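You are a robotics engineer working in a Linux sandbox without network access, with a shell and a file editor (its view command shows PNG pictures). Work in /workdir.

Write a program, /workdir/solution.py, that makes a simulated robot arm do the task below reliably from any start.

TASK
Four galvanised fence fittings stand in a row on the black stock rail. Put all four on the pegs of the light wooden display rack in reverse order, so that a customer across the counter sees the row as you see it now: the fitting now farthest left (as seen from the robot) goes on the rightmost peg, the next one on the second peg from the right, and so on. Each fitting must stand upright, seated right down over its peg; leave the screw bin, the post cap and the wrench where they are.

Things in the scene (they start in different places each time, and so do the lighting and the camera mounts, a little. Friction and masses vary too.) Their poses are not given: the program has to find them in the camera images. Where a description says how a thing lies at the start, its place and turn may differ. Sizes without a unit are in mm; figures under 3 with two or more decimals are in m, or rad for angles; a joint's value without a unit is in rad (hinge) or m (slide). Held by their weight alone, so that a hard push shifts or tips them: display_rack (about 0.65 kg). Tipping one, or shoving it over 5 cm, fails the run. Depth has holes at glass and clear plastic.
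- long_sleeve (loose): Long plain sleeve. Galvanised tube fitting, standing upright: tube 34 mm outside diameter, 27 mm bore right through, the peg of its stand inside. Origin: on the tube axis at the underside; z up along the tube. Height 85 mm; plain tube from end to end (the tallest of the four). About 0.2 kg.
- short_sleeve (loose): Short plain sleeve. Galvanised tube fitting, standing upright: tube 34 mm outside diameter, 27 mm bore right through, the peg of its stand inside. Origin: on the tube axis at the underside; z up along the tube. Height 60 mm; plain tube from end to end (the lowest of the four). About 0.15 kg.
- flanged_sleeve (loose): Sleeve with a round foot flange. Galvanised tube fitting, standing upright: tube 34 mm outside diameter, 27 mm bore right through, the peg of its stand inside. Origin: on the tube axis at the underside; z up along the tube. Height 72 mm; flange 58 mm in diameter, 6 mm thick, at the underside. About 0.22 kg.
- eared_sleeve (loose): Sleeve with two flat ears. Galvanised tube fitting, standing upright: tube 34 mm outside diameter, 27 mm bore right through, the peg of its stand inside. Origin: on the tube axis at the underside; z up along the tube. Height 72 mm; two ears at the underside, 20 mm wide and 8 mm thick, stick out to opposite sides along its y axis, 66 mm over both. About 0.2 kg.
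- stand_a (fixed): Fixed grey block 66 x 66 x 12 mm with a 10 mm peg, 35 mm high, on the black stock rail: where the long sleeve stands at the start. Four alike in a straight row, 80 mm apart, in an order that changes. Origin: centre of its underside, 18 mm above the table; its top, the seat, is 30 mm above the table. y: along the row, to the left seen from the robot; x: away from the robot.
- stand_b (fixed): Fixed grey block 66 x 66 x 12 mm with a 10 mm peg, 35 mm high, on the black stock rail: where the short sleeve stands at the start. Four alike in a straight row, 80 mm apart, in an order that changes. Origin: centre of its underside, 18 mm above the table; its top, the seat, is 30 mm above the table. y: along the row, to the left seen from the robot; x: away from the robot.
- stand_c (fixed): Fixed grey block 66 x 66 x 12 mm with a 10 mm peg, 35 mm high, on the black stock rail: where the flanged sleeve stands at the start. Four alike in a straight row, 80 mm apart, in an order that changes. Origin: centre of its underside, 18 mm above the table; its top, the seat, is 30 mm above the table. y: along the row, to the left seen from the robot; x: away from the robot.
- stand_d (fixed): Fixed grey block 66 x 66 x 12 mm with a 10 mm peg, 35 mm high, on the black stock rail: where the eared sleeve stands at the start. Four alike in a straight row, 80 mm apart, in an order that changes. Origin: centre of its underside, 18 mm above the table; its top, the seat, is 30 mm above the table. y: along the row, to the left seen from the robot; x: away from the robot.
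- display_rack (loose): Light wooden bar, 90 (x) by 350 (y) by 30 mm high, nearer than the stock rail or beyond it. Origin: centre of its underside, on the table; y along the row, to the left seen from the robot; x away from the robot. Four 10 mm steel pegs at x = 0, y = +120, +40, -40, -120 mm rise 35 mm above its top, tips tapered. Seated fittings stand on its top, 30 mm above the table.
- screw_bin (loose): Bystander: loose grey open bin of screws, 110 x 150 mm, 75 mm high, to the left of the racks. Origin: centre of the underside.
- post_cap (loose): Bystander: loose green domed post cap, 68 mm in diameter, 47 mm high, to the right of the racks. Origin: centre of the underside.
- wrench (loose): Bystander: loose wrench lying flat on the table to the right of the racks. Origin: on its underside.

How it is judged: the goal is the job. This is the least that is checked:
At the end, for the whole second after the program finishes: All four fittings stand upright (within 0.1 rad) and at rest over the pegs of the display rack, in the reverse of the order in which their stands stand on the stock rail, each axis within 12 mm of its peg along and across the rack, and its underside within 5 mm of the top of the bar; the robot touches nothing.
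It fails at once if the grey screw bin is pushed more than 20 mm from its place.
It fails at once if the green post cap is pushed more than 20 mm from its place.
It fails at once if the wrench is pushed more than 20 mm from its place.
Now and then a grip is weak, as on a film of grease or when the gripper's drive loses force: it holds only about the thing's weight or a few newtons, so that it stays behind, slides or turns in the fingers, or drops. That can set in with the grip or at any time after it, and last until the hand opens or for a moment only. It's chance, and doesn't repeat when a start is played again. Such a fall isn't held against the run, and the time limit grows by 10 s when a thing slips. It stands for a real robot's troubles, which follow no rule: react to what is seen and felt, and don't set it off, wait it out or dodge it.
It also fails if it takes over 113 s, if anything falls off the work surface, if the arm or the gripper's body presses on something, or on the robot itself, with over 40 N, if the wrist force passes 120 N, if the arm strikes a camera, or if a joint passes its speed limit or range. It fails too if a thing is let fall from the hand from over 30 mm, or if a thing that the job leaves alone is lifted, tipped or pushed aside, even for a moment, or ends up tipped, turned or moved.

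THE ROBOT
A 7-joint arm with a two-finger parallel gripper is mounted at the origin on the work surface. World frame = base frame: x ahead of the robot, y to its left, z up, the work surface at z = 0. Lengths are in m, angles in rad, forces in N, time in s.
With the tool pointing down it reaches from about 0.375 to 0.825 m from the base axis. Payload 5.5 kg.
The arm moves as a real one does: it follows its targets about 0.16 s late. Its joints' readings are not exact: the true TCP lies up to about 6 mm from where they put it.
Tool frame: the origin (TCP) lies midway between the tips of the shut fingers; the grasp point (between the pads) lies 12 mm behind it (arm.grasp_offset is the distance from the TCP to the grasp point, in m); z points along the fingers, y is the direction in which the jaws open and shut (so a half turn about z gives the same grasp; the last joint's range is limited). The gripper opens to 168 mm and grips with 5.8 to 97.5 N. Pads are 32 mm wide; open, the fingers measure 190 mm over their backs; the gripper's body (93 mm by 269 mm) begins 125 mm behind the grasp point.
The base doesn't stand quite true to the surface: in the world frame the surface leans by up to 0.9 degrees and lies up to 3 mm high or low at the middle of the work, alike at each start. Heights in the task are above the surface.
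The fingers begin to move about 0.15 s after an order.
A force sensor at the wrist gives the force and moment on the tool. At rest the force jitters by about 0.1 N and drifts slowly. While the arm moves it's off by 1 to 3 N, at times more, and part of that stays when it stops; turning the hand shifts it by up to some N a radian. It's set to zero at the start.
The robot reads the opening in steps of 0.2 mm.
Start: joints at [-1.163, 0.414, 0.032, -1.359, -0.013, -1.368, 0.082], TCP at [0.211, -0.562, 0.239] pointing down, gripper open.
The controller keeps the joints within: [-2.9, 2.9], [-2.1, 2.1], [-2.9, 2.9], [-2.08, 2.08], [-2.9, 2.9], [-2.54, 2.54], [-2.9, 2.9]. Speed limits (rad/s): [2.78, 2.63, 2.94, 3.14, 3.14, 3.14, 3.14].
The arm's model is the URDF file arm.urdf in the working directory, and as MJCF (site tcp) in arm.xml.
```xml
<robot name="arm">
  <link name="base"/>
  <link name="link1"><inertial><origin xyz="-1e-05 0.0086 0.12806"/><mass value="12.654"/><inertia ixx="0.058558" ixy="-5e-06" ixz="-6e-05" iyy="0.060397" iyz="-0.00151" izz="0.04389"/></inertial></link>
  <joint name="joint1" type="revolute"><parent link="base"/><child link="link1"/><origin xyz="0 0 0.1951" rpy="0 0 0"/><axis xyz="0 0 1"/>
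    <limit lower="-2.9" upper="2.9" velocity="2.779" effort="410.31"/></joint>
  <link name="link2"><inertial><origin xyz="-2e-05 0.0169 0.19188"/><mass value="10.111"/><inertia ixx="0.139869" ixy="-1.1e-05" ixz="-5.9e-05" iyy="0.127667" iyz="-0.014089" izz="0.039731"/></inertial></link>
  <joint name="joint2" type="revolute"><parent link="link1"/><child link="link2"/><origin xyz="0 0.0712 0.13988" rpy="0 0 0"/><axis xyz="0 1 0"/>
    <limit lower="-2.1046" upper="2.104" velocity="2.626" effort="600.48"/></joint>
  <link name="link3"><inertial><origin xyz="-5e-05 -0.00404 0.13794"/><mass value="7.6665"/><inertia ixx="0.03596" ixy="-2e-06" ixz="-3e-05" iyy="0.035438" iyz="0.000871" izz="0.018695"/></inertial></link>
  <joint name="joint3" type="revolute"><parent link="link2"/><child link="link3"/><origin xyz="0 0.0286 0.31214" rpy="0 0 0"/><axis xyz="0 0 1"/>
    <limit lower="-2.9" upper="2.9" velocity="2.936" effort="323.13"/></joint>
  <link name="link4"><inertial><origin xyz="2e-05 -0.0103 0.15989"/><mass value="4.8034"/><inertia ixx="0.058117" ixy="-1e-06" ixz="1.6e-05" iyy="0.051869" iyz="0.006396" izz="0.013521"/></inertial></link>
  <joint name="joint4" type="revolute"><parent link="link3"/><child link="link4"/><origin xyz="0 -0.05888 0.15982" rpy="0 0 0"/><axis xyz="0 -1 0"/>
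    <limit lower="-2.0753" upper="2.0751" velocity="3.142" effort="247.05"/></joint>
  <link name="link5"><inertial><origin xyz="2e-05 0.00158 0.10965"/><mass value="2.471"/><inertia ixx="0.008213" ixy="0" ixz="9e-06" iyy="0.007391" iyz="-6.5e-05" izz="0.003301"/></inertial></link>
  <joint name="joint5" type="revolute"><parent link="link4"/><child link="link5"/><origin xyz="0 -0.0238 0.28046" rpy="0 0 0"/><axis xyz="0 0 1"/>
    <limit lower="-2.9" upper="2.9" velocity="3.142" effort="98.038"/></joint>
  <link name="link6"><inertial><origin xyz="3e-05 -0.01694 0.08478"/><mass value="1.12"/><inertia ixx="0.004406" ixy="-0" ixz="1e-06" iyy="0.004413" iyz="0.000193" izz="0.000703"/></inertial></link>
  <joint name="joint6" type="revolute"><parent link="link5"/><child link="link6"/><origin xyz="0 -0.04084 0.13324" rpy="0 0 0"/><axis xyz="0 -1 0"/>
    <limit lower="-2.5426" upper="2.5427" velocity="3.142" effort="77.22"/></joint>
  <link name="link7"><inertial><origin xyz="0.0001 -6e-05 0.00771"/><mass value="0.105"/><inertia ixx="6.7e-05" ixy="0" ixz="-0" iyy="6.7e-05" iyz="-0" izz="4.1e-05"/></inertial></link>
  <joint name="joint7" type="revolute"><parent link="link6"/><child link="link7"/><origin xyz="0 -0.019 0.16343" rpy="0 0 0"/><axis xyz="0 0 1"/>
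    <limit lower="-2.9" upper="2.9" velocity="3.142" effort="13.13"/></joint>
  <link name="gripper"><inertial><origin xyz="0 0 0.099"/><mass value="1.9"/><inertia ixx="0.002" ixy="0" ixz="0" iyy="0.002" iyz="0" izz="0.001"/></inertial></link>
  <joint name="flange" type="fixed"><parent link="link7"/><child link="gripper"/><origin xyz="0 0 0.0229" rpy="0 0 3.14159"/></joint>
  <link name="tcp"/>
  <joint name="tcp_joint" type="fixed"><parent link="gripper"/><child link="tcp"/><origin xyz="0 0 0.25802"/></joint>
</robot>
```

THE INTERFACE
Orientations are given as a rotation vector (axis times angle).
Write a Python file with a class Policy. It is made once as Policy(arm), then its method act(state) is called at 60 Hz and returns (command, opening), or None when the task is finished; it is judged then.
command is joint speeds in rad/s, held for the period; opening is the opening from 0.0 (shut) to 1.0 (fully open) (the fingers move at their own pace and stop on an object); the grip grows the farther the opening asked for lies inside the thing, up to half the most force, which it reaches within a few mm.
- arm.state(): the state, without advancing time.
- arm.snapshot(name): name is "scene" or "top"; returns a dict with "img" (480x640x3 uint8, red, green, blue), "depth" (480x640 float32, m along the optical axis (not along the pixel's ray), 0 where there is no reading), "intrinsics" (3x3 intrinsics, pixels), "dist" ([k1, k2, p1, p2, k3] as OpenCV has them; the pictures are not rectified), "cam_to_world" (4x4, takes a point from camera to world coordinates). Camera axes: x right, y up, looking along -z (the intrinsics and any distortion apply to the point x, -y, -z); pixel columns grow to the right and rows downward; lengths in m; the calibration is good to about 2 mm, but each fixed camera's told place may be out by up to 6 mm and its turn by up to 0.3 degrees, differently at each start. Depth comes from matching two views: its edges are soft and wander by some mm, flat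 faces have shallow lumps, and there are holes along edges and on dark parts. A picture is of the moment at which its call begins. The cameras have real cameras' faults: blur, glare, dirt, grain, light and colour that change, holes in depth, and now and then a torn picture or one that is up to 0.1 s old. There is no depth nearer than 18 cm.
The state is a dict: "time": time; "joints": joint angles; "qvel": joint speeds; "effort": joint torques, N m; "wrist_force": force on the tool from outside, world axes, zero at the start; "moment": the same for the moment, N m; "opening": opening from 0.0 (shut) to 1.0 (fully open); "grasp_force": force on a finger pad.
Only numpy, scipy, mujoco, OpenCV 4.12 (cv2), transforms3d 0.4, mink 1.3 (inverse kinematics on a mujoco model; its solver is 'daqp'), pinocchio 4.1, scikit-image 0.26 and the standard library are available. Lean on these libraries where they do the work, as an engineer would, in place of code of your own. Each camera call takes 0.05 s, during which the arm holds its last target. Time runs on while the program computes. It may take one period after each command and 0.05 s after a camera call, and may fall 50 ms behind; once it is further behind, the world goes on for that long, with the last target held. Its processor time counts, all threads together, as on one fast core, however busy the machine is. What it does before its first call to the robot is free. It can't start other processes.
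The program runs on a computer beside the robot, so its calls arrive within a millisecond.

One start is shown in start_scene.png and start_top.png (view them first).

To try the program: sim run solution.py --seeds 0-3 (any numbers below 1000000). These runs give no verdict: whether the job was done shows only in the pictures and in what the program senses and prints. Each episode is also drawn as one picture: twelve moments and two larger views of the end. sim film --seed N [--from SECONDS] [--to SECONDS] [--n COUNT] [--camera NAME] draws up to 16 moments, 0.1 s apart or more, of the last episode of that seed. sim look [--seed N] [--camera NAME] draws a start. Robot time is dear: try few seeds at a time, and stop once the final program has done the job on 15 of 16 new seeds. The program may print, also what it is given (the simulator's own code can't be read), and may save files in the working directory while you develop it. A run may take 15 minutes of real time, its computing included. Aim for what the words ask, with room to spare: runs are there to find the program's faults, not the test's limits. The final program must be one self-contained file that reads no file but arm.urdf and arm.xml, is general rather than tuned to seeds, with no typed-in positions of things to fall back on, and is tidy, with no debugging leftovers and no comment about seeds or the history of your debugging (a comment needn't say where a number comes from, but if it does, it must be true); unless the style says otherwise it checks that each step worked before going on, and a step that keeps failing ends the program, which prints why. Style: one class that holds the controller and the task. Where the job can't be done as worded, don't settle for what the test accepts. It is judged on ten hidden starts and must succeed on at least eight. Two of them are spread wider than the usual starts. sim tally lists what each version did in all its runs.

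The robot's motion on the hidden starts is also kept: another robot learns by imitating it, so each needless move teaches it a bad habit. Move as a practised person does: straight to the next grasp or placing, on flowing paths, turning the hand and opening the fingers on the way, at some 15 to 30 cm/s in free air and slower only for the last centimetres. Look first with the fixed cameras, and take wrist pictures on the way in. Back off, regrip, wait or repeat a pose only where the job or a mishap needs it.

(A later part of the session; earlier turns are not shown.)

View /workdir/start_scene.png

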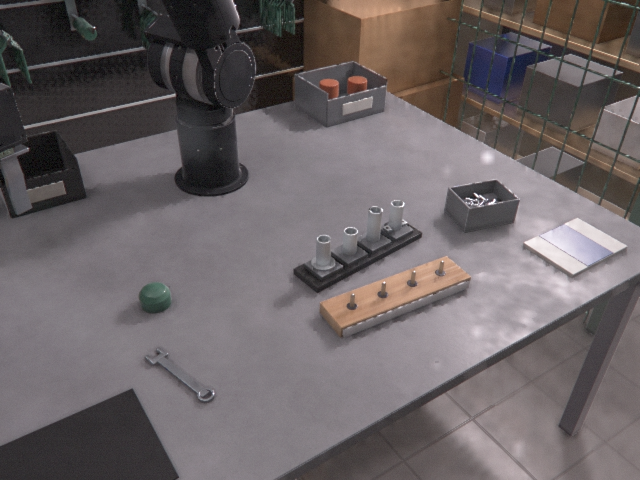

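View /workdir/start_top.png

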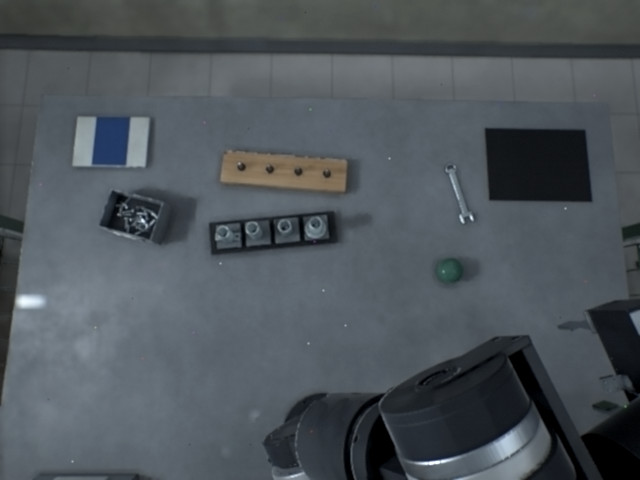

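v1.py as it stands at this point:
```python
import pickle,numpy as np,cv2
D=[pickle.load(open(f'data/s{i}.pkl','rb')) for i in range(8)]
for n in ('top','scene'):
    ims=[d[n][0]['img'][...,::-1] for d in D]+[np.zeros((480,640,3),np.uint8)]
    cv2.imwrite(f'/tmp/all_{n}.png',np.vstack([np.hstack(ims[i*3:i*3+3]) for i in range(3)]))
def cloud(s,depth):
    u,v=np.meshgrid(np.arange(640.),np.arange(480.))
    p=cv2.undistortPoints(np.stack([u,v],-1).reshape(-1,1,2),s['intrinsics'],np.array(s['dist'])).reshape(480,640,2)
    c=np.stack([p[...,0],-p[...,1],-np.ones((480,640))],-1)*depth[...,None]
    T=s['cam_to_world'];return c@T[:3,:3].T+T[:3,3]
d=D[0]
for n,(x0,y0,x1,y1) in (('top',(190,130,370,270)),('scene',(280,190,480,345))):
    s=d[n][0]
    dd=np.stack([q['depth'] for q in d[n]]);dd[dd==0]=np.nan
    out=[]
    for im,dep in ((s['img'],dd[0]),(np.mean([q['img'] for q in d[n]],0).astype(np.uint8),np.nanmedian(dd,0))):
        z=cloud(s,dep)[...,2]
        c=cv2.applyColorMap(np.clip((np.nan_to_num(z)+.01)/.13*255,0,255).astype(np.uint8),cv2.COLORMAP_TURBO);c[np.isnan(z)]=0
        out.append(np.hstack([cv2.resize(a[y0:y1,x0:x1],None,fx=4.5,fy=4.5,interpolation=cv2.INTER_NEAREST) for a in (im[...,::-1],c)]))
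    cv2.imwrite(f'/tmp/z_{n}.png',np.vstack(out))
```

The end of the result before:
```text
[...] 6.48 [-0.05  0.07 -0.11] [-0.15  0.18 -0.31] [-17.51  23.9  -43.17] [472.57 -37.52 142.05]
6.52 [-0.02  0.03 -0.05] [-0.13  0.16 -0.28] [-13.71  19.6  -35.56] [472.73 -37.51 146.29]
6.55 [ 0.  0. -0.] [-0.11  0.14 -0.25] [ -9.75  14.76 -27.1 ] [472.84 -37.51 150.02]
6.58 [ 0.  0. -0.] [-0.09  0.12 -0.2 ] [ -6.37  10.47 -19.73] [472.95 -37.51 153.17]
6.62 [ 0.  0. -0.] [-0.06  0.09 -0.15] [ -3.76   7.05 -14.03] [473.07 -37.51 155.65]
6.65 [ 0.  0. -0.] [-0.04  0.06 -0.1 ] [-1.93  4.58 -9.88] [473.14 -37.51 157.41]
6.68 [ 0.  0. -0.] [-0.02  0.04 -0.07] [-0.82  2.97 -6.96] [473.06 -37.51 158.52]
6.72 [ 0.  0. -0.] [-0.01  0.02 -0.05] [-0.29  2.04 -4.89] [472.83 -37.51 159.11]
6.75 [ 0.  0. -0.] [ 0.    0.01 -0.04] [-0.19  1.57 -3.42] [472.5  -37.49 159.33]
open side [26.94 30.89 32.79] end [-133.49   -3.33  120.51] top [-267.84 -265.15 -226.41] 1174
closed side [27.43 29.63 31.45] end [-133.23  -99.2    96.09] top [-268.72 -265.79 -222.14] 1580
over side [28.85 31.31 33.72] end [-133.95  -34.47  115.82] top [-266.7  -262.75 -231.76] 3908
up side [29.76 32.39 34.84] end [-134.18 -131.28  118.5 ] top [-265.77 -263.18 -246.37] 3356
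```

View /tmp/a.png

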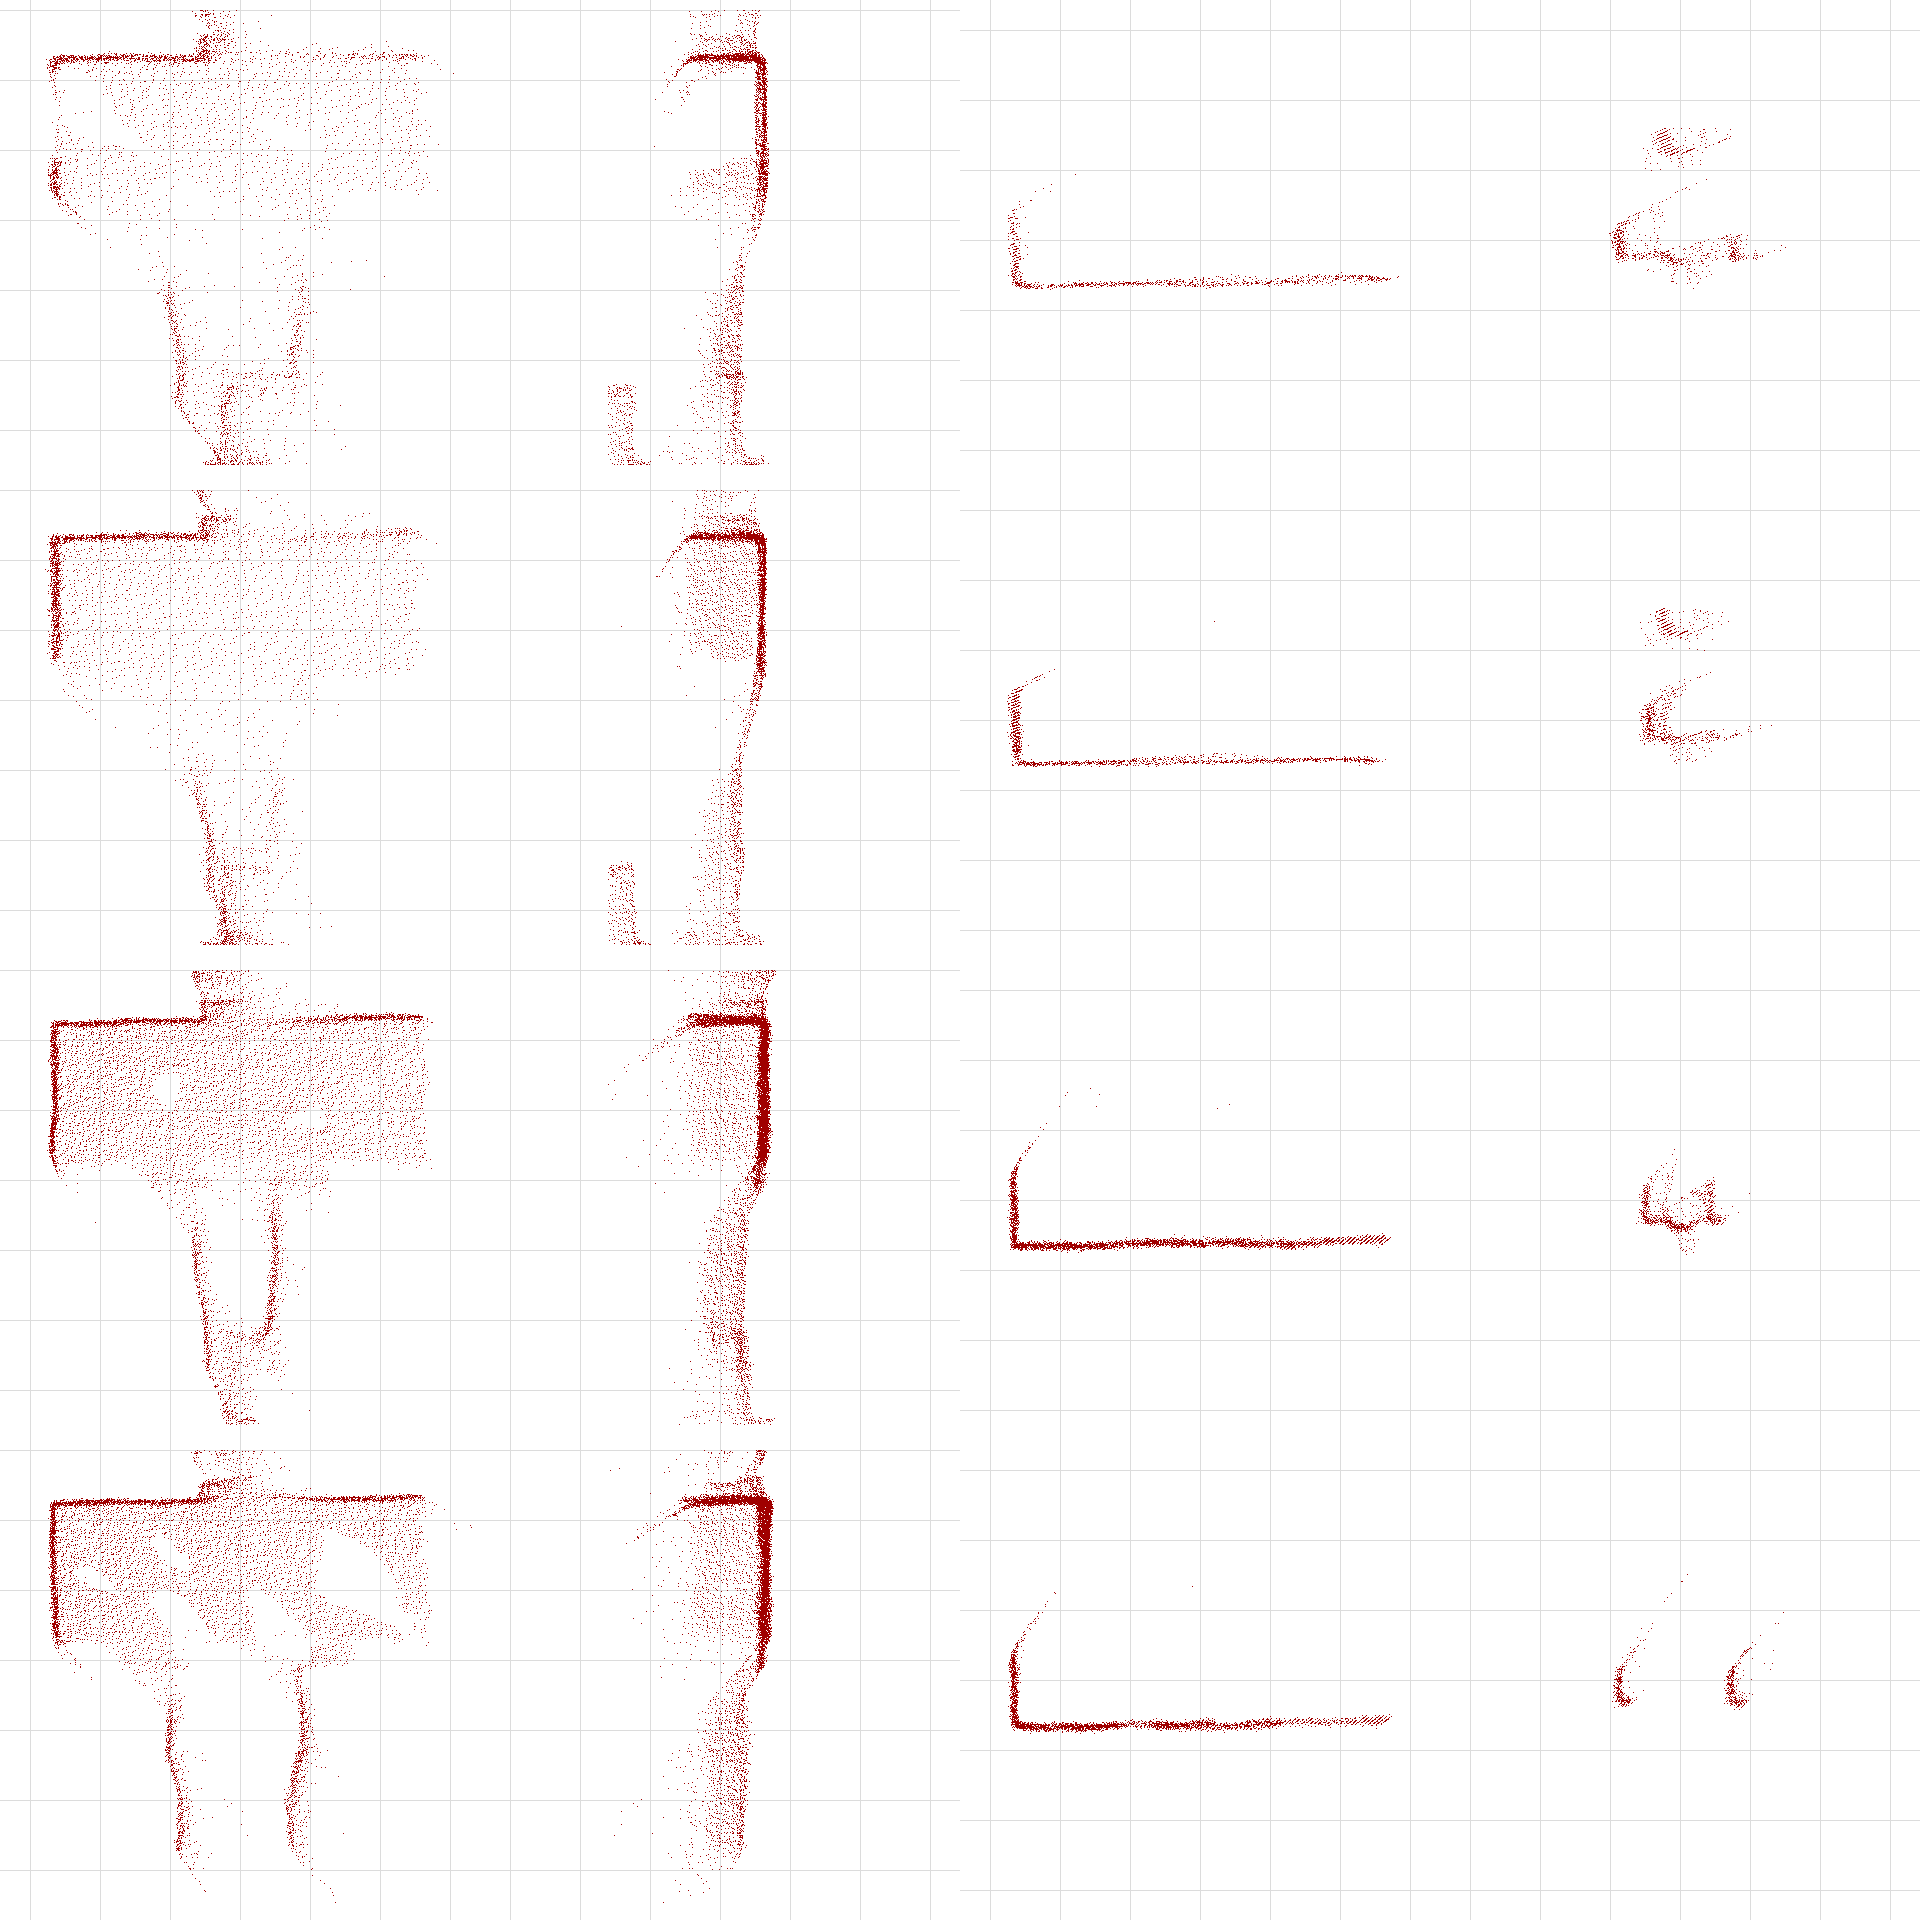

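```bash
cd /workdir; cat > solution.py <<'E'
"""Move four fence fittings from the stock rail to the display rack, in reverse order."""
from itertools import combinations
from types import SimpleNamespace

import cv2
import mink
import mujoco
import numpy as np
from scipy import ndimage
from scipy.optimize import least_squares
from scipy.spatial.transform import Rotation
from scipy.special import expit
from skimage.feature import peak_local_max

DT = 1 / 60
UP = np.array([0.0, 0.0, 1.0])

SEAT = 0.030
PEG_HEIGHT, PEG_RADIUS, WASHER_RADIUS = 0.035, 0.005, 0.011
ROW = np.array([0.12, 0.04, -0.04, -0.12])
RACK_HALF = np.array([0.045, 0.175])
TUBE_RADIUS, BORE_RADIUS, FOOT_RADIUS = 0.017, 0.0135, 0.033
LENGTHS = (0.060, 0.072, 0.072, 0.085)

STROKE = 0.168
OPEN, SHUT = 0.066 / STROKE, 0.018 / STROKE
BODY_FACES = np.array([0.030, 0.1345, 0.243])

FAST, NEAR, THREAD, TOUCH = 0.30, 0.12, 0.045, 0.012
ACCELERATION, TURN_RATE = 0.7, 1.3

AREA = np.array([[0.20, -0.55], [0.95, 0.60]])
CELL = 0.0025


class Policy:
    def __init__(self, arm):
        self.arm = arm
        model = mujoco.MjModel.from_xml_path("arm.xml")
        self.target = mink.Configuration(model)
        self.measured = mink.Configuration(model)
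        self.hand_task = mink.FrameTask("tcp", "site", position_cost=1.0, orientation_cost=0.5)
        self.elbow_task = mink.PostureTask(model, cost=np.array([0, 0, 0.01, 0, 0, 0, 0]), gain=0.02)
        self.elbow_task.set_target(np.zeros(7))
        self.limits = [mink.ConfigurationLimit(model, min_distance_from_limits=0.04),
                       mink.VelocityLimit(model, {f"joint{i}": 2.0 for i in range(1, 8)})]
        self.cameras = {}
        self.hand_sightings = 0
        self.opening = 1.0
        self.script = self.run()

    def act(self, state):
        self.state = state
        try:
            return next(self.script, None)
        except RuntimeError as reason:
            print(f"Giving up: {reason}")
            return None

    # ---- task

    def run(self):
        self.survey()
        self.target.update(self.state["joints"])
        self.position, self.rotation = self.hand_pose()
        todo = list(self.fittings)
        while todo:
            f = min(todo, key=lambda f: np.linalg.norm(f.base - self.position))
            todo = [g for g in todo if g is not f]
            self.opening = OPEN
            height = f.length / 2 + 0.008
            grasp = f.base + height * UP
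            self.tag = "go"
            top = max(g.base[2] + g.length for g in self.fittings)
            yield from self.follow(self.arc(grasp, self.pointing_down(self.rail_yaw), top + 0.04,
                                            0.045, 0.045, [(0.03, NEAR)]))
            self.tag = "settle"
            yield from self.settle()
            self.calibrate_hand(self.look("scene"))
            self.opening = SHUT
            self.tag = "close"
            if np.linalg.norm(grasp - self.position) > 0.002:
                yield from self.follow(self.line(grasp, NEAR))
            yield from self.wait(1.0, lambda: self.state["grasp_force"] > 1)
            yield from self.wait(0.05)
            self.tag = "carry"
            place = self.peg(f.slot) + height * UP
            cruise = self.clear_height(grasp, place, f) + height + 0.03
            path = self.arc(place - 0.005 * UP, self.pointing_down(self.rack[2]), cruise, 0.038, 0.05,
                            [(0.044, THREAD), (0.007, TOUCH)])
            forces = []
            def stop():
                forces.append(self.state["wrist_force"][2])
                low = self.hand_pose()[0][2] < place[2] + 0.045 and len(forces) > 90
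                return low and forces[-1] - np.median(forces[-15:]) > 4 or self.state["opening"] * STROKE < 0.028
            yield from self.follow(path, stop)
            print("contact", (self.hand_pose()[0] - place).round(4), self.state["opening"] * STROKE, self.state["time"])
            if self.state["opening"] * STROKE < 0.028:
                self.tag = "lost"
                print("LOST")
                yield from self.follow(self.line(self.position + 0.1 * UP, FAST))
                yield from self.follow(self.line(np.array([0.35, -0.45, 0.25]), FAST))
                yield from self.settle()
                self.look("scene", 3), self.look("top", 3)
                return
            self.tag = "release"
            self.position[2] = self.hand_pose()[0][2]
            self.opening = OPEN
            yield from self.wait(0.1)
            self.calibrate_hand(self.look("scene"))
            yield from self.wait(1.0, lambda: self.state["opening"] * STROKE > 0.04)
            f.base = self.peg(f.slot)
        self.tag = "up"
        yield from self.follow(self.line(self.position + 0.12 * UP, FAST))
        yield from self.settle()
        self.look("scene", 3)

    def peg(self, slot, rack=None):
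        x, y, yaw = self.rack if rack is None else rack
        return np.array([x - ROW[slot] * np.sin(yaw), y + ROW[slot] * np.cos(yaw), SEAT])

    def clear_height(self, start, goal, carried):
        way = np.linspace(start[:2], goal[:2], 60)
        tops = [f.base[2] + f.length for f in self.fittings
                if f is not carried and np.linalg.norm(way - f.base[:2], axis=1).min() < 0.066]
        return max(tops + [SEAT + PEG_HEIGHT + 0.008])

    # ---- vision

    def look(self, name, count=1):
        shots = [self.arm.snapshot(name) for _ in range(count)]
        depths = np.stack([shot["depth"] for shot in shots])
        if name not in self.cameras:
            self.cameras[name] = self.level_camera(shots[0])
        camera = self.cameras[name]
        depths = np.sort(np.where(depths > 0, depths, np.nan)[:, camera.window], axis=0)
        valid = np.isfinite(depths).sum(axis=0)
        columns = np.arange(depths.shape[1])
        depth = (depths[(valid - 1) // 2, columns] + depths[valid // 2, columns]) / 2
        colour = np.median([shot["img"][camera.window] for shot in shots], axis=0)
        return SimpleNamespace(eye=camera.eye, rays=camera.rays, colour=colour,
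                               points=camera.eye + camera.rays * depth[:, None])

    @staticmethod
    def level_camera(shot):
        rows, columns = shot["depth"].shape
        pixels = np.mgrid[:columns, :rows].T.astype(np.float32).reshape(-1, 1, 2)
        flat = cv2.undistortPoints(pixels, shot["intrinsics"], np.asarray(shot["dist"])).reshape(rows, columns, 2)
        pose = shot["cam_to_world"]
        rays = np.dstack([flat[..., 0], -flat[..., 1], -np.ones((rows, columns))]) @ pose[:3, :3].T
        eye = pose[:3, 3]
        points = (eye + rays[::3, ::3] * shot["depth"][::3, ::3, None]).reshape(-1, 3)
        middle = AREA.mean(axis=0)
        points = points[np.all(np.abs(points[:, :2] - middle) < (0.3, 0.45), axis=1)]
        design = np.c_[points[:, :2] - middle, np.ones(len(points))]
        plane = np.array([0, 0, np.median(points[:, 2])])
        for tolerance in (0.012, 0.006, 0.004, 0.004):
            near = np.abs(design @ plane - points[:, 2]) < tolerance
            plane = np.linalg.lstsq(design[near], points[near, 2], rcond=None)[0]
        lean = Rotation.from_rotvec([plane[1], -plane[0], 0])
        pivot = np.r_[middle, 0]
        origin = pivot + plane[2] * UP - lean.apply(pivot)
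        eye, rays = lean.inv().apply(eye - origin), rays @ lean.as_matrix()
        window = np.zeros((rows, columns), bool)
        for height in (0.0, 0.35):
            hit = eye[:2] + rays[..., :2] * ((height - eye[2]) / rays[..., 2:])
            window |= np.all((hit > AREA[0]) & (hit < AREA[1]), axis=2)
        return SimpleNamespace(eye=eye, rays=rays[window], window=window, lean=lean, origin=origin)

    @staticmethod
    def plan_view(points):
        shape = np.round((AREA[1] - AREA[0]) / CELL).astype(int)
        return np.histogram2d(points[:, 0], points[:, 1], bins=shape, range=AREA.T)[0].astype(np.float32)

    def survey(self):
        scene, top = self.look("scene", 3), self.look("top", 3)
        self.rack, rack_from_top = self.find_rack(scene), self.find_rack(top)
        shift = np.r_[(self.rack - rack_from_top)[:2], 0]
        print("rack", self.rack.round(4), (self.rack - rack_from_top).round(4))
        self.rack[2] = (self.rack[2] + rack_from_top[2]) / 2
        top.eye += shift
        top.points += shift
        cameras = self.cameras.values()
        self.lean = Rotation.concatenate([camera.lean for camera in cameras]).mean()
        self.origin = np.mean([camera.origin for camera in cameras], axis=0) - shift / 2
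        self.fittings, self.rail_yaw = self.find_row(scene, top)

    def find_rack(self, view):
        red, blue = view.colour[:, 0], view.colour[:, 2]
        warmth = (red - blue) / (red + blue + 1)
        height = view.points[:, 2]
        warmth -= np.median(warmth[np.abs(height) < 0.004])
        hits = view.eye[:2] + view.rays[:, :2] * ((SEAT - view.eye[2]) / view.rays[:, 2:])
        wood = hits[(warmth > 0.07) & (np.abs(height - SEAT) < 0.006)]
        mask = cv2.morphologyEx(np.uint8(self.plan_view(wood) > 0), cv2.MORPH_CLOSE, np.ones((5, 5)))
        outlines = cv2.findContours(mask.T.copy(), cv2.RETR_EXTERNAL, cv2.CHAIN_APPROX_SIMPLE)[0]
        if not outlines:
            raise RuntimeError("the display rack is not in view")
        centre, size, angle = cv2.minAreaRect(max(outlines, key=cv2.contourArea))
        yaw = np.radians((angle + (90 if size[0] > size[1] else 0) + 90) % 180 - 90)
        guess = np.r_[AREA[0] + (np.array(centre) + 0.5) * CELL, yaw]

        patches = []
        for slot in range(4):
            foot = self.peg(slot, guess)
            shaft = (foot - view.eye)[:2] * (PEG_HEIGHT - PEG_RADIUS) / (view.eye[2] - SEAT - PEG_HEIGHT)
            near = np.linalg.norm(hits - foot[:2] - shaft / 2, axis=1) < 0.022 + np.linalg.norm(shaft) / 2
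            near &= np.abs((hits - foot[:2]) @ (np.cos(yaw), np.sin(yaw))) < RACK_HALF[0] - 0.01
            patches.append((hits[near], view.colour[near], shaft))

        def mismatch(rack):
            errors = []
            for slot, (spots, colour, shaft) in enumerate(patches):
                spots = spots - self.peg(slot, rack)[:2]
                along = np.clip(spots @ shaft / (shaft @ shaft), 0, 1)
                peg = expit((PEG_RADIUS - np.linalg.norm(spots - along[:, None] * shaft, axis=1)) / 0.0013)
                washer = expit((WASHER_RADIUS - np.linalg.norm(spots, axis=1)) / 0.0013) * (1 - peg)
                layers = np.c_[peg, washer, 1 - peg - washer]
                errors.append((layers @ np.linalg.lstsq(layers, colour, rcond=None)[0] - colour).ravel())
            return np.concatenate(errors)

        fit = least_squares(mismatch, guess, x_scale=(0.001, 0.001, 0.01), ftol=1e-4, max_nfev=20).x
        print("  refine", (fit - guess).round(4), np.array(size) * CELL)
        return fit

    def find_row(self, scene, top):
        radius = np.hypot(*np.mgrid[-15:16, -15:16]) * CELL
        ring = np.float32((radius > 0.009) & (radius < 0.021)) - np.float32((radius > 0.026) & (radius < 0.038))
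        points = np.vstack([scene.points, top.points])
        tall = points[(points[:, 2] > 0.06) & (points[:, 2] < 0.125)]
        score = cv2.filter2D(np.minimum(self.plan_view(tall), 3), -1, ring)
        peaks = AREA[0] + (peak_local_max(score, min_distance=16, num_peaks=9, threshold_abs=20) + 0.5) * CELL
        rows = []
        for row in map(np.array, combinations(sorted(peaks, key=lambda p: -p[1]), 4)):
            along = ROW @ row / np.linalg.norm(ROW @ row)
            rows.append((np.abs(row - row.mean(axis=0) - np.outer(ROW, along)).max(), row))
        error, row = min(rows, key=lambda r: r[0], default=(np.inf, None))
        if error > 0.016:
            raise RuntimeError("no row of four fittings is in view")
        tubes = [[self.fit_standing(view, spot) for view in (scene, top)] for spot in row]
        print(np.round(np.array(tubes).reshape(4, -1) * 1000, 1))
        tubes = np.mean(tubes, axis=1)
        ranks = np.argsort(np.argsort(tubes[:, 2]))
        fittings = [SimpleNamespace(base=np.r_[tube[:2], SEAT], axis=UP, length=LENGTHS[rank],
                                    footed=rank in (1, 2), slot=3 - place)
                    for place, (tube, rank) in enumerate(zip(tubes, ranks))]
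        along = ROW @ tubes[:, :2]
        return fittings, np.arctan2(-along[0], along[1])

    @staticmethod
    def fit_standing(view, spot):
        points = view.points[(view.points[:, 2] > SEAT + 0.018) & (view.points[:, 2] < 0.125)]
        points = points[np.linalg.norm(points[:, :2] - spot[:2], axis=1) < 0.03]
        if len(points) < 40:
            return None
        fit = least_squares(lambda xy: np.linalg.norm(points[:, :2] - xy, axis=1) - 0.016, spot[:2],
                            loss="cauchy", f_scale=0.002, x_scale=0.001, ftol=1e-4)
        return np.r_[fit.x, np.percentile(points[:, 2], 95)]

    def calibrate_hand(self, view):
        position, rotation = self.hand_pose()
        points = (view.points[view.points[:, 2] > 0.14] - position) @ rotation.as_matrix()
        side = np.sign(rotation.inv().apply(view.eye - position))
        faces = side * BODY_FACES
        error = np.zeros(3)
        for tolerance in (0.02, 0.005):
            x, y, z = (points - error).T
            flank = (z < -0.165) & (z > -0.225)
            patches = (flank & (np.abs(y) < 0.11), flank & (np.abs(x) < 0.02),
                       (np.abs(x) < 0.02) & (np.abs(y) > 0.05) & (np.abs(y) < 0.12))
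            for k, patch in enumerate(patches):
                offsets = points[patch, k] - faces[k]
                offsets = offsets[np.abs(offsets - error[k]) < tolerance]
                if len(offsets) > 40:
                    error[k] = np.median(offsets)
        print("hand", (rotation.apply(error) * 1000).round(1))
        self.hand_sightings += 1
        error = rotation.apply(error) / min(self.hand_sightings, 3)
        self.origin = self.origin - self.lean.apply(error)
        self.position = self.position + error

    # ---- motion

    def hand_pose(self):
        self.measured.update(self.state["joints"])
        pose = self.measured.get_transform_frame_to_world("tcp", "site").as_matrix()
        grasp_point = pose[:3, 3] - self.arm.grasp_offset * pose[:3, 2]
        return self.lean.inv().apply(grasp_point - self.origin), self.lean.inv() * Rotation.from_matrix(pose[:3, :3])

    @staticmethod
    def pointing_down(yaw):
        return Rotation.from_euler("xz", [np.pi, yaw - np.pi / 2])

    def command(self):
        rotation = (self.lean * self.rotation).as_matrix()
        tcp = self.origin + self.lean.apply(self.position) + self.arm.grasp_offset * rotation[:, 2]
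        self.hand_task.set_target(mink.SE3.from_rotation_and_translation(mink.SO3.from_matrix(rotation), tcp))
        speeds = mink.solve_ik(self.target, [self.hand_task, self.elbow_task], DT, "daqp",
                               damping=1e-5, limits=self.limits)
        self.target.integrate_inplace(speeds, DT)
        return speeds, self.opening

    def follow(self, path, stop=lambda: False):
        for position, rotation in path:
            if stop():
                return True
            self.position, self.rotation = position, rotation
            yield self.command()
        return False

    def wait(self, seconds, until=lambda: False):
        return (yield from self.follow([(self.position, self.rotation)] * round(seconds / DT), until))

    def settle(self):
        yield from self.wait(0.4, lambda: np.linalg.norm(self.hand_pose()[0] - self.position) < 0.0015)

    def line(self, goal, speed):
        points = np.linspace(self.position, goal, 100)
        return self.timed(points, np.zeros(100), self.rotation, np.full(100, speed))

    def arc(self, goal, rotation, cruise, rise, drop, slow_zones):
        start = self.position
        lift, entry = start + rise * UP, goal + drop * UP
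        cruise = max(cruise, entry[2] + 0.02)
        if start[2] > cruise:
            lift = start
        corners = [np.r_[start[:2], max(cruise, lift[2])], np.r_[goal[:2], cruise]]
        span = corners[1] - corners[0]
        blend = span * min(0.5, 0.07 / max(np.linalg.norm(span), 1e-6))
        t = np.linspace(0, 1, 60)[:, None]
        points = np.vstack([start,
                            (1 - t) ** 2 * lift + 2 * t * (1 - t) * corners[0] + t ** 2 * (corners[0] + blend),
                            (1 - t) ** 2 * (corners[1] - blend) + 2 * t * (1 - t) * corners[1] + t ** 2 * entry,
                            goal])
        run = np.r_[0, np.cumsum(np.linalg.norm(np.diff(points, axis=0), axis=1))]
        even = np.linspace(0, run[-1], int(run[-1] / 0.001) + 3)
        points = np.column_stack([np.interp(even, run, column) for column in points.T])
        share = np.clip((even - run[1]) / (run[-2] - run[1]), 0, 1)
        speeds = np.full(len(even), FAST)
        for distance, speed in slow_zones:
            speeds[run[-1] - even <= distance] = speed
        return self.timed(points, share * share * (3 - 2 * share), rotation, speeds)

    def timed(self, points, share, rotation, speeds):
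        turn = (rotation * self.rotation.inv()).as_rotvec()
        step = max(np.linalg.norm(np.diff(points, axis=0), axis=1).mean(), 1e-7)
        bend = np.linalg.norm(np.gradient(np.gradient(points, step, axis=0), step, axis=0), axis=1)
        speeds = np.minimum(speeds, np.sqrt(1.5 * ACCELERATION / (ndimage.uniform_filter1d(bend, 15) + 1e-3)))
        speeds = np.minimum(speeds, TURN_RATE / (np.gradient(share, step) * np.linalg.norm(turn) + 1e-6))
        speeds[[0, -1]] = 0
        ramp = 2 * ACCELERATION * step * np.arange(len(speeds))
        squared = np.minimum.accumulate(speeds ** 2 - ramp) + ramp
        speeds = np.sqrt(np.maximum(np.minimum.accumulate((squared + ramp)[::-1])[::-1] - ramp, 0))
        times = np.r_[0, np.cumsum(2 * step / (speeds[1:] + speeds[:-1]))]
        ticks = np.arange(-3 * DT, times[-1] + 5 * DT, DT)
        samples = np.column_stack([np.interp(ticks, times, column) for column in (*points.T, share)])
        samples = ndimage.uniform_filter1d(samples, 9, axis=0, mode="nearest")
        return list(zip(samples[:, :3], Rotation.from_rotvec(samples[:, 3:] * turn) * self.rotation))
E
cat > logtail.py <<'E'

# ---- development wrapper: records states and pictures
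import pickle as _pk, hashlib as _hl
_Base = Policy
class _Arm:
    def __init__(s, arm): s.a=arm; s.shots=[]; s.t=0
    def __getattr__(s,k): return getattr(s.a,k)
    def snapshot(s,n):
        r=s.a.snapshot(n); s.shots.append((n,s.t,r)); return r
class Policy(_Base):
    def __init__(s, arm):
        s._log=[]; s.tag=''; super().__init__(_Arm(arm))
    def act(s, st):
        s.arm.t=len(s._log)
        try: r=super().act(st)
        except Exception:
            import traceback; print(traceback.format_exc()); r=None
        g=s.script; names=[]
        while g is not None and hasattr(g,'gi_code'): names.append(g.gi_code.co_name); g=g.gi_yieldfrom
        if hasattr(s,'position'):
            p,R=s.hand_pose()
            s._log.append(dict(st,tag=s.tag or '/'.join(names[1:]),o=s.opening,pt=s.position.copy(),p=p,R=R.as_matrix(),qt=s.target.q.copy(),origin=s.origin.copy()))
        if r is None:
            h=_hl.md5([x for x in s.arm.shots if x[0]=='top'][0][2]['cam_to_world'].tobytes()).hexdigest()[:6]
            _pk.dump(dict(log=s._log,shots=s.arm.shots,rack=getattr(s,'rack',None)),open(f'data/run_{h}.pkl','wb')); print('saved',h)
        return r
E
cat > dev.sh <<'E'
#!/bin/bash
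# usage: dev.sh SEEDS [extra-tail]
cat solution.py $2 logtail.py > dev.py
sim run dev.py --seeds $1 | tee /tmp/out.txt
awk '/^seed [0-9]+:/{s=$2;sub(":","",s)} /saved/{system("mv data/run_"$2".pkl data/r"s".pkl")}' /tmp/out.txt
cat /tmp/out.txt >> data/all_out.txt
E
chmod +x dev.sh
cat > off.py <<'E'
import pickle,time,numpy as np,solution as S
np.set_printoptions(suppress=True,linewidth=200)
class A:
    grasp_offset=.0115
    def __init__(s,d):s.d={k:list(d[k]) for k in('top','scene')}
    def snapshot(s,n):return s.d[n].pop(0)
if __name__=='__main__':
  for i in range(8):
    p=S.Policy(A(pickle.load(open(f'data/s{i}.pkl','rb'))));t=time.process_time();p.survey();print(i,'cpu',time.process_time()-t,p.rail_yaw,[f.length for f in p.fittings])
E
OMP_NUM_THREADS=1 OPENBLAS_NUM_THREADS=1 python off.py
```

```text
  refine [-0.0038  0.006  -0.0021] [0.09432247 0.35104824]
  refine [0.0003 0.0003 0.0075] [0.0923881  0.34962154]
rack [0.6902 0.1421 0.0895] [-0.0054 -0.0019 -0.0012]
[[519.6 201.  111.  519.4 199.  103.8]
 [498.9 115.8  98.3 496.6 117.3  90.7]
 [483.5  38.1  87.1 481.9  38.   78.6]
 [469.6 -36.4  97.5 468.1 -40.1  88.5]]
0 cpu 0.33307885 -0.20760401463162406 [0.085, 0.072, 0.06, 0.072]
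  refine [-0.0056  0.0082 -0.0046] [0.35062405 0.09801352]
  refine [-0.0014 -0.0004  0.005 ] [0.34895599 0.09265322]
rack [ 0.4872  0.1205 -0.0368] [ 0.0042 -0.0068 -0.0006]
[[657.1 184.9  85.  657.6 186.2  81.7]
 [670.5 106.6 110.2 672.  105.4 106.7]
 [685.4  23.3  98.  687.7  25.3  93.5]
 [699.9 -49.5  97.5 698.9 -47.4  94.7]]
1 cpu 0.32117372999999994 0.17871899581903194 [0.06, 0.085, 0.072, 0.072]
  refine [-0.0034  0.0041 -0.0052] [0.3513903 0.0984315]
  refine [ 0.001  -0.0014 -0.0034] [0.34627026 0.09659208]
rack [ 0.6395  0.0252 -0.178 ] [-0.0083  0.0049 -0.004 ]
[[ 454.   101.    95.7  454.2  101.1   90. ]
 [ 440.7   23.1  108.9  439.    24.2  100.3]
 [ 430.9  -55.4   96.   430.2  -57.4   88.9]
 [ 412.2 -132.9   83.1  412.1 -131.2   78.4]]
2 cpu 0.3350453400000002 -0.17164054868248296 [0.072, 0.085, 0.072, 0.06]
  refine [-0.0047  0.0038 -0.0128] [0.3500893  0.09811459]
  refine [-0.0002 -0.0008 -0.0009] [0.34874695 0.09532308]
rack [ 0.5012  0.0327 -0.1341] [-0.0016  0.0028 -0.0007]
[[694.3 174.6 110.8 689.9 177.6 105.6]
 [697.7  89.7  97.7 695.9  90.7  91.2]
 [696.7   9.1  83.7 694.4  10.2  81.4]
 [698.4 -66.3  95.4 698.5 -65.5  93.5]]
3 cpu 0.32112688 0.02180506776701028 [0.085, 0.072, 0.06, 0.072]
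  refine [-0.0038  0.0047 -0.001 ] [0.34948334 0.09655327]
  refine [ 0.0014 -0.0013 -0.0038] [0.34813805 0.09441761]
rack [ 0.6214  0.0779 -0.1299] [-0.0027  0.0017  0.0037]
[[455.8 208.6  96.5 456.5 209.4  90.3]
 [441.2 134.4  97.9 442.2 136.1  87.1]
 [431.2  52.7  85.1 432.2  55.6  74.6]
 [416.7 -22.  107.1 416.8 -20.7  95.7]]
4 cpu 0.32040369000000024 -0.16459107533860284 [0.072, 0.072, 0.06, 0.085]
  refine [-0.0041  0.0019 -0.0015] [0.3494458  0.09978403]
  refine [-0.0007  0.0006  0.0015] [0.34830528 0.09337285]
rack [ 0.4533 -0.0395 -0.1799] [-0.0011 -0.0035  0.004 ]
[[ 634.9   38.    96.3  632.8   35.9   92.4]
 [ 627.6  -40.4   97.7  624.4  -41.2   89.4]
 [ 626.4 -127.7   83.9  620.8 -125.5   81.1]
 [ 616.6 -196.1  110.9  612.8 -197.5  104.3]]
5 cpu 0.33158470900000037 -0.07602831582505207 [0.072, 0.072, 0.06, 0.085]
  refine [-0.0012  0.0024 -0.0013] [0.35103382 0.09808986]
  refine [ 0.0012  0.0008 -0.0013] [0.35046623 0.09436412]
rack [ 0.6769  0.0997 -0.0637] [ 0.0023 -0.0006 -0.0013]
[[468.7 194.5 110.1 468.9 191.1 102.1]
 [466.9 111.9  86.1 469.2 111.8  78.4]
 [466.7  30.7  97.5 469.1  29.8  87.7]
 [460.7 -46.4  95.9 461.4 -50.   87.5]]
6 cpu 0.34743988000000003 -0.029177227948187952 [0.085, 0.06, 0.072, 0.072]
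  refine [-0.004   0.0026 -0.0058] [0.09715909 0.35282761]
  refine [-0.0006 -0.0013  0.0082] [0.09436367 0.35071358]
rack [0.4898 0.0851 0.1261] [-0.0008  0.0057 -0.0079]
[[689.1 200.   85.  686.7 200.9  80.1]
 [680.7 119.   97.  681.3 120.9  91.8]
 [670.6  46.3 111.  669.4  47.1 106. ]
 [663.  -39.4  98.9 661.9 -38.   92.7]]
7 cpu 0.3432115099999997 -0.11011785214958597 [0.06, 0.072, 0.085, 0.072]
```

```bash
cd /workdir; time ./dev.sh 0-3
```

```text
seed 0: ran (9.84 s, 0.28 s of it while the program computed)
  peaks (forces smoothed over 0.04 s; joint_speed as a share of its limit): {'wrist_N': 95.62, 'joint_speed': 0.34}
  printed:
      refine [-0.0041  0.0052 -0.0002] [0.09347815 0.34969429]
      refine [0.0002 0.0006 0.0126] [0.09245266 0.34901466]
    rack [0.6902 0.1421 0.0905] [-0.0054 -0.0019 -0.0001]
    [[519.5 201.2 110.4 518.4 199.3 103.6]
     [499.1 115.5  97.8 496.6 117.2  89.4]
     [482.5  37.2  86.1 481.8  38.2  79. ]
     [468.9 -37.1  96.4 468.1 -40.1  88.1]]
    hand [0.  1.8 6.9]
    contact [-0.2114 -0.2995  0.0453] 0.02776288167938932 4.9083
    LOST
    saved e0b1c1
seed 1: ran (28.81 s, 0.34 s of it while the program computed)
  peaks (forces smoothed over 0.04 s; joint_speed as a share of its limit): {'wrist_N': 37.36, 'joint_speed': 0.29}
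  printed:
      refine [-0.0062  0.0074 -0.0079] [0.3529274  0.09774582]
      refine [-0.0022 -0.0003  0.0101] [0.34886238 0.09434339]
    rack [ 0.487   0.1206 -0.0365] [ 0.0039 -0.0067 -0.0004]
    [[656.6 185.2  85.2 656.2 186.2  82.2]
     [670.8 105.9 111.1 672.5 106.2 106.4]
     [685.   23.2  98.2 686.7  25.4  92.3]
     [699.4 -48.7  97.7 699.5 -47.   94.8]]
    hand [-4.3  3.3 -6.5]
    contact [ 0.0002  0.0006 -0.004 ] 0.032335591603053444 8.4417
    hand [0.4 0.8 1.6]
    hand [ 0.  -1.1  0.4]
    contact [0.0006 0.     0.0002] 0.03249890267175573 14.3417
    hand [-0.5  0.  -1.1]
    hand [ 1.   0.6 -1.6]
    contact [ 0.0006  0.0002 -0.0018] 0.03396870229007634 20.475
    hand [-0.3 -0.7  1.4]
    hand [ 0.3 -0.3  1.4]
    contact [ 0.0006  0.0001 -0.0001] 0.03380539122137405 26.025
    hand [-1.   0.7  1.3]
    saved 395e74
seed 2: ran (27.1 s, 0.33 s of it while the program computed)
  peaks (forces smoothed over 0.04 s; joint_speed as a share of its limit): {'wrist_N': 32.64, 'joint_speed': 0.35}
  printed:
      refine [-0.0032  0.0043  0.0007] [0.35214809 0.09768671]
      refine [ 0.001  -0.0014  0.0016] [0.34666641 0.09525651]
    rack [ 0.6394  0.0252 -0.1777] [-0.0084  0.0049 -0.003 ]
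    [[ 455.1  100.4   95.6  454.6  101.3   89.9]
     [ 441.4   22.5  108.3  439.2   24.1   97.9]
     [ 431.2  -56.5   95.6  430.3  -57.8   89.1]
     [ 412.5 -132.8   83.1  411.9 -131.3   79.1]]
    hand [0.2 4.3 0.4]
    contact [ 0.0005 -0.      0.0004] 0.03380539122137405 7.2583
    hand [ 0.6 -3.3  1.2]
    hand [ 1.1 -0.8  0.1]
    contact [0.0003 0.0006 0.002 ] 0.03282552480916031 13.075
    hand [ 0.3  0.2 -0.7]
    hand [-0.6 -0.6  1.7]
    contact [ 0.0003 -0.0002  0.0016] 0.0329888358778626 18.875
    hand [-0.   0.4 -0.7]
    hand [ 0.1 -1.   1.5]
    contact [ 0.0002 -0.0001  0.0019] 0.03396870229007634 24.3083
    hand [-0.7 -0.8 -0.5]
    saved 603240
seed 3: ran (16.8 s, 0.28 s of it while the program computed)
  peaks (forces smoothed over 0.04 s; joint_speed as a share of its limit): {'wrist_N': 36.45, 'joint_speed': 0.31}
  printed:
      refine [-0.0047  0.0046 -0.0053] [0.34824196 0.09901782]
      refine [-0.0003 -0.0002  0.0083] [0.34825008 0.0940452 ]
    rack [ 0.5011  0.0328 -0.1337] [-0.0018  0.0029 -0.0001]
    [[694.5 174.6 110.5 690.1 177.5 104.6]
     [698.   90.5  97.6 695.5  91.   92. ]
     [696.5   9.6  84.4 695.1   9.8  80.5]
     [699.1 -65.6  95.4 698.3 -65.5  92.8]]
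    hand [-0.5 -1.5 -1.3]
    contact [ 0.0006  0.0001 -0.0009] 0.03364208015267176 7.7833
    hand [-0.9  0.4 -0.1]
    hand [-0.3 -0.7  0.9]
    contact [0.205 0.261 0.054] 0.026456393129770994 11.2833
    LOST
    saved 2b0419
seed 0 drawn, picture: /workdir/pics/film_13_0.png
seed 1 drawn, picture: /workdir/pics/film_13_1.png
seed 2 drawn, picture: /workdir/pics/film_13_2.png
seed 3 drawn, picture: /workdir/pics/film_13_3.png
4 run

real	0m40.749s
user	0m0.039s
sys	0m0.019s
```

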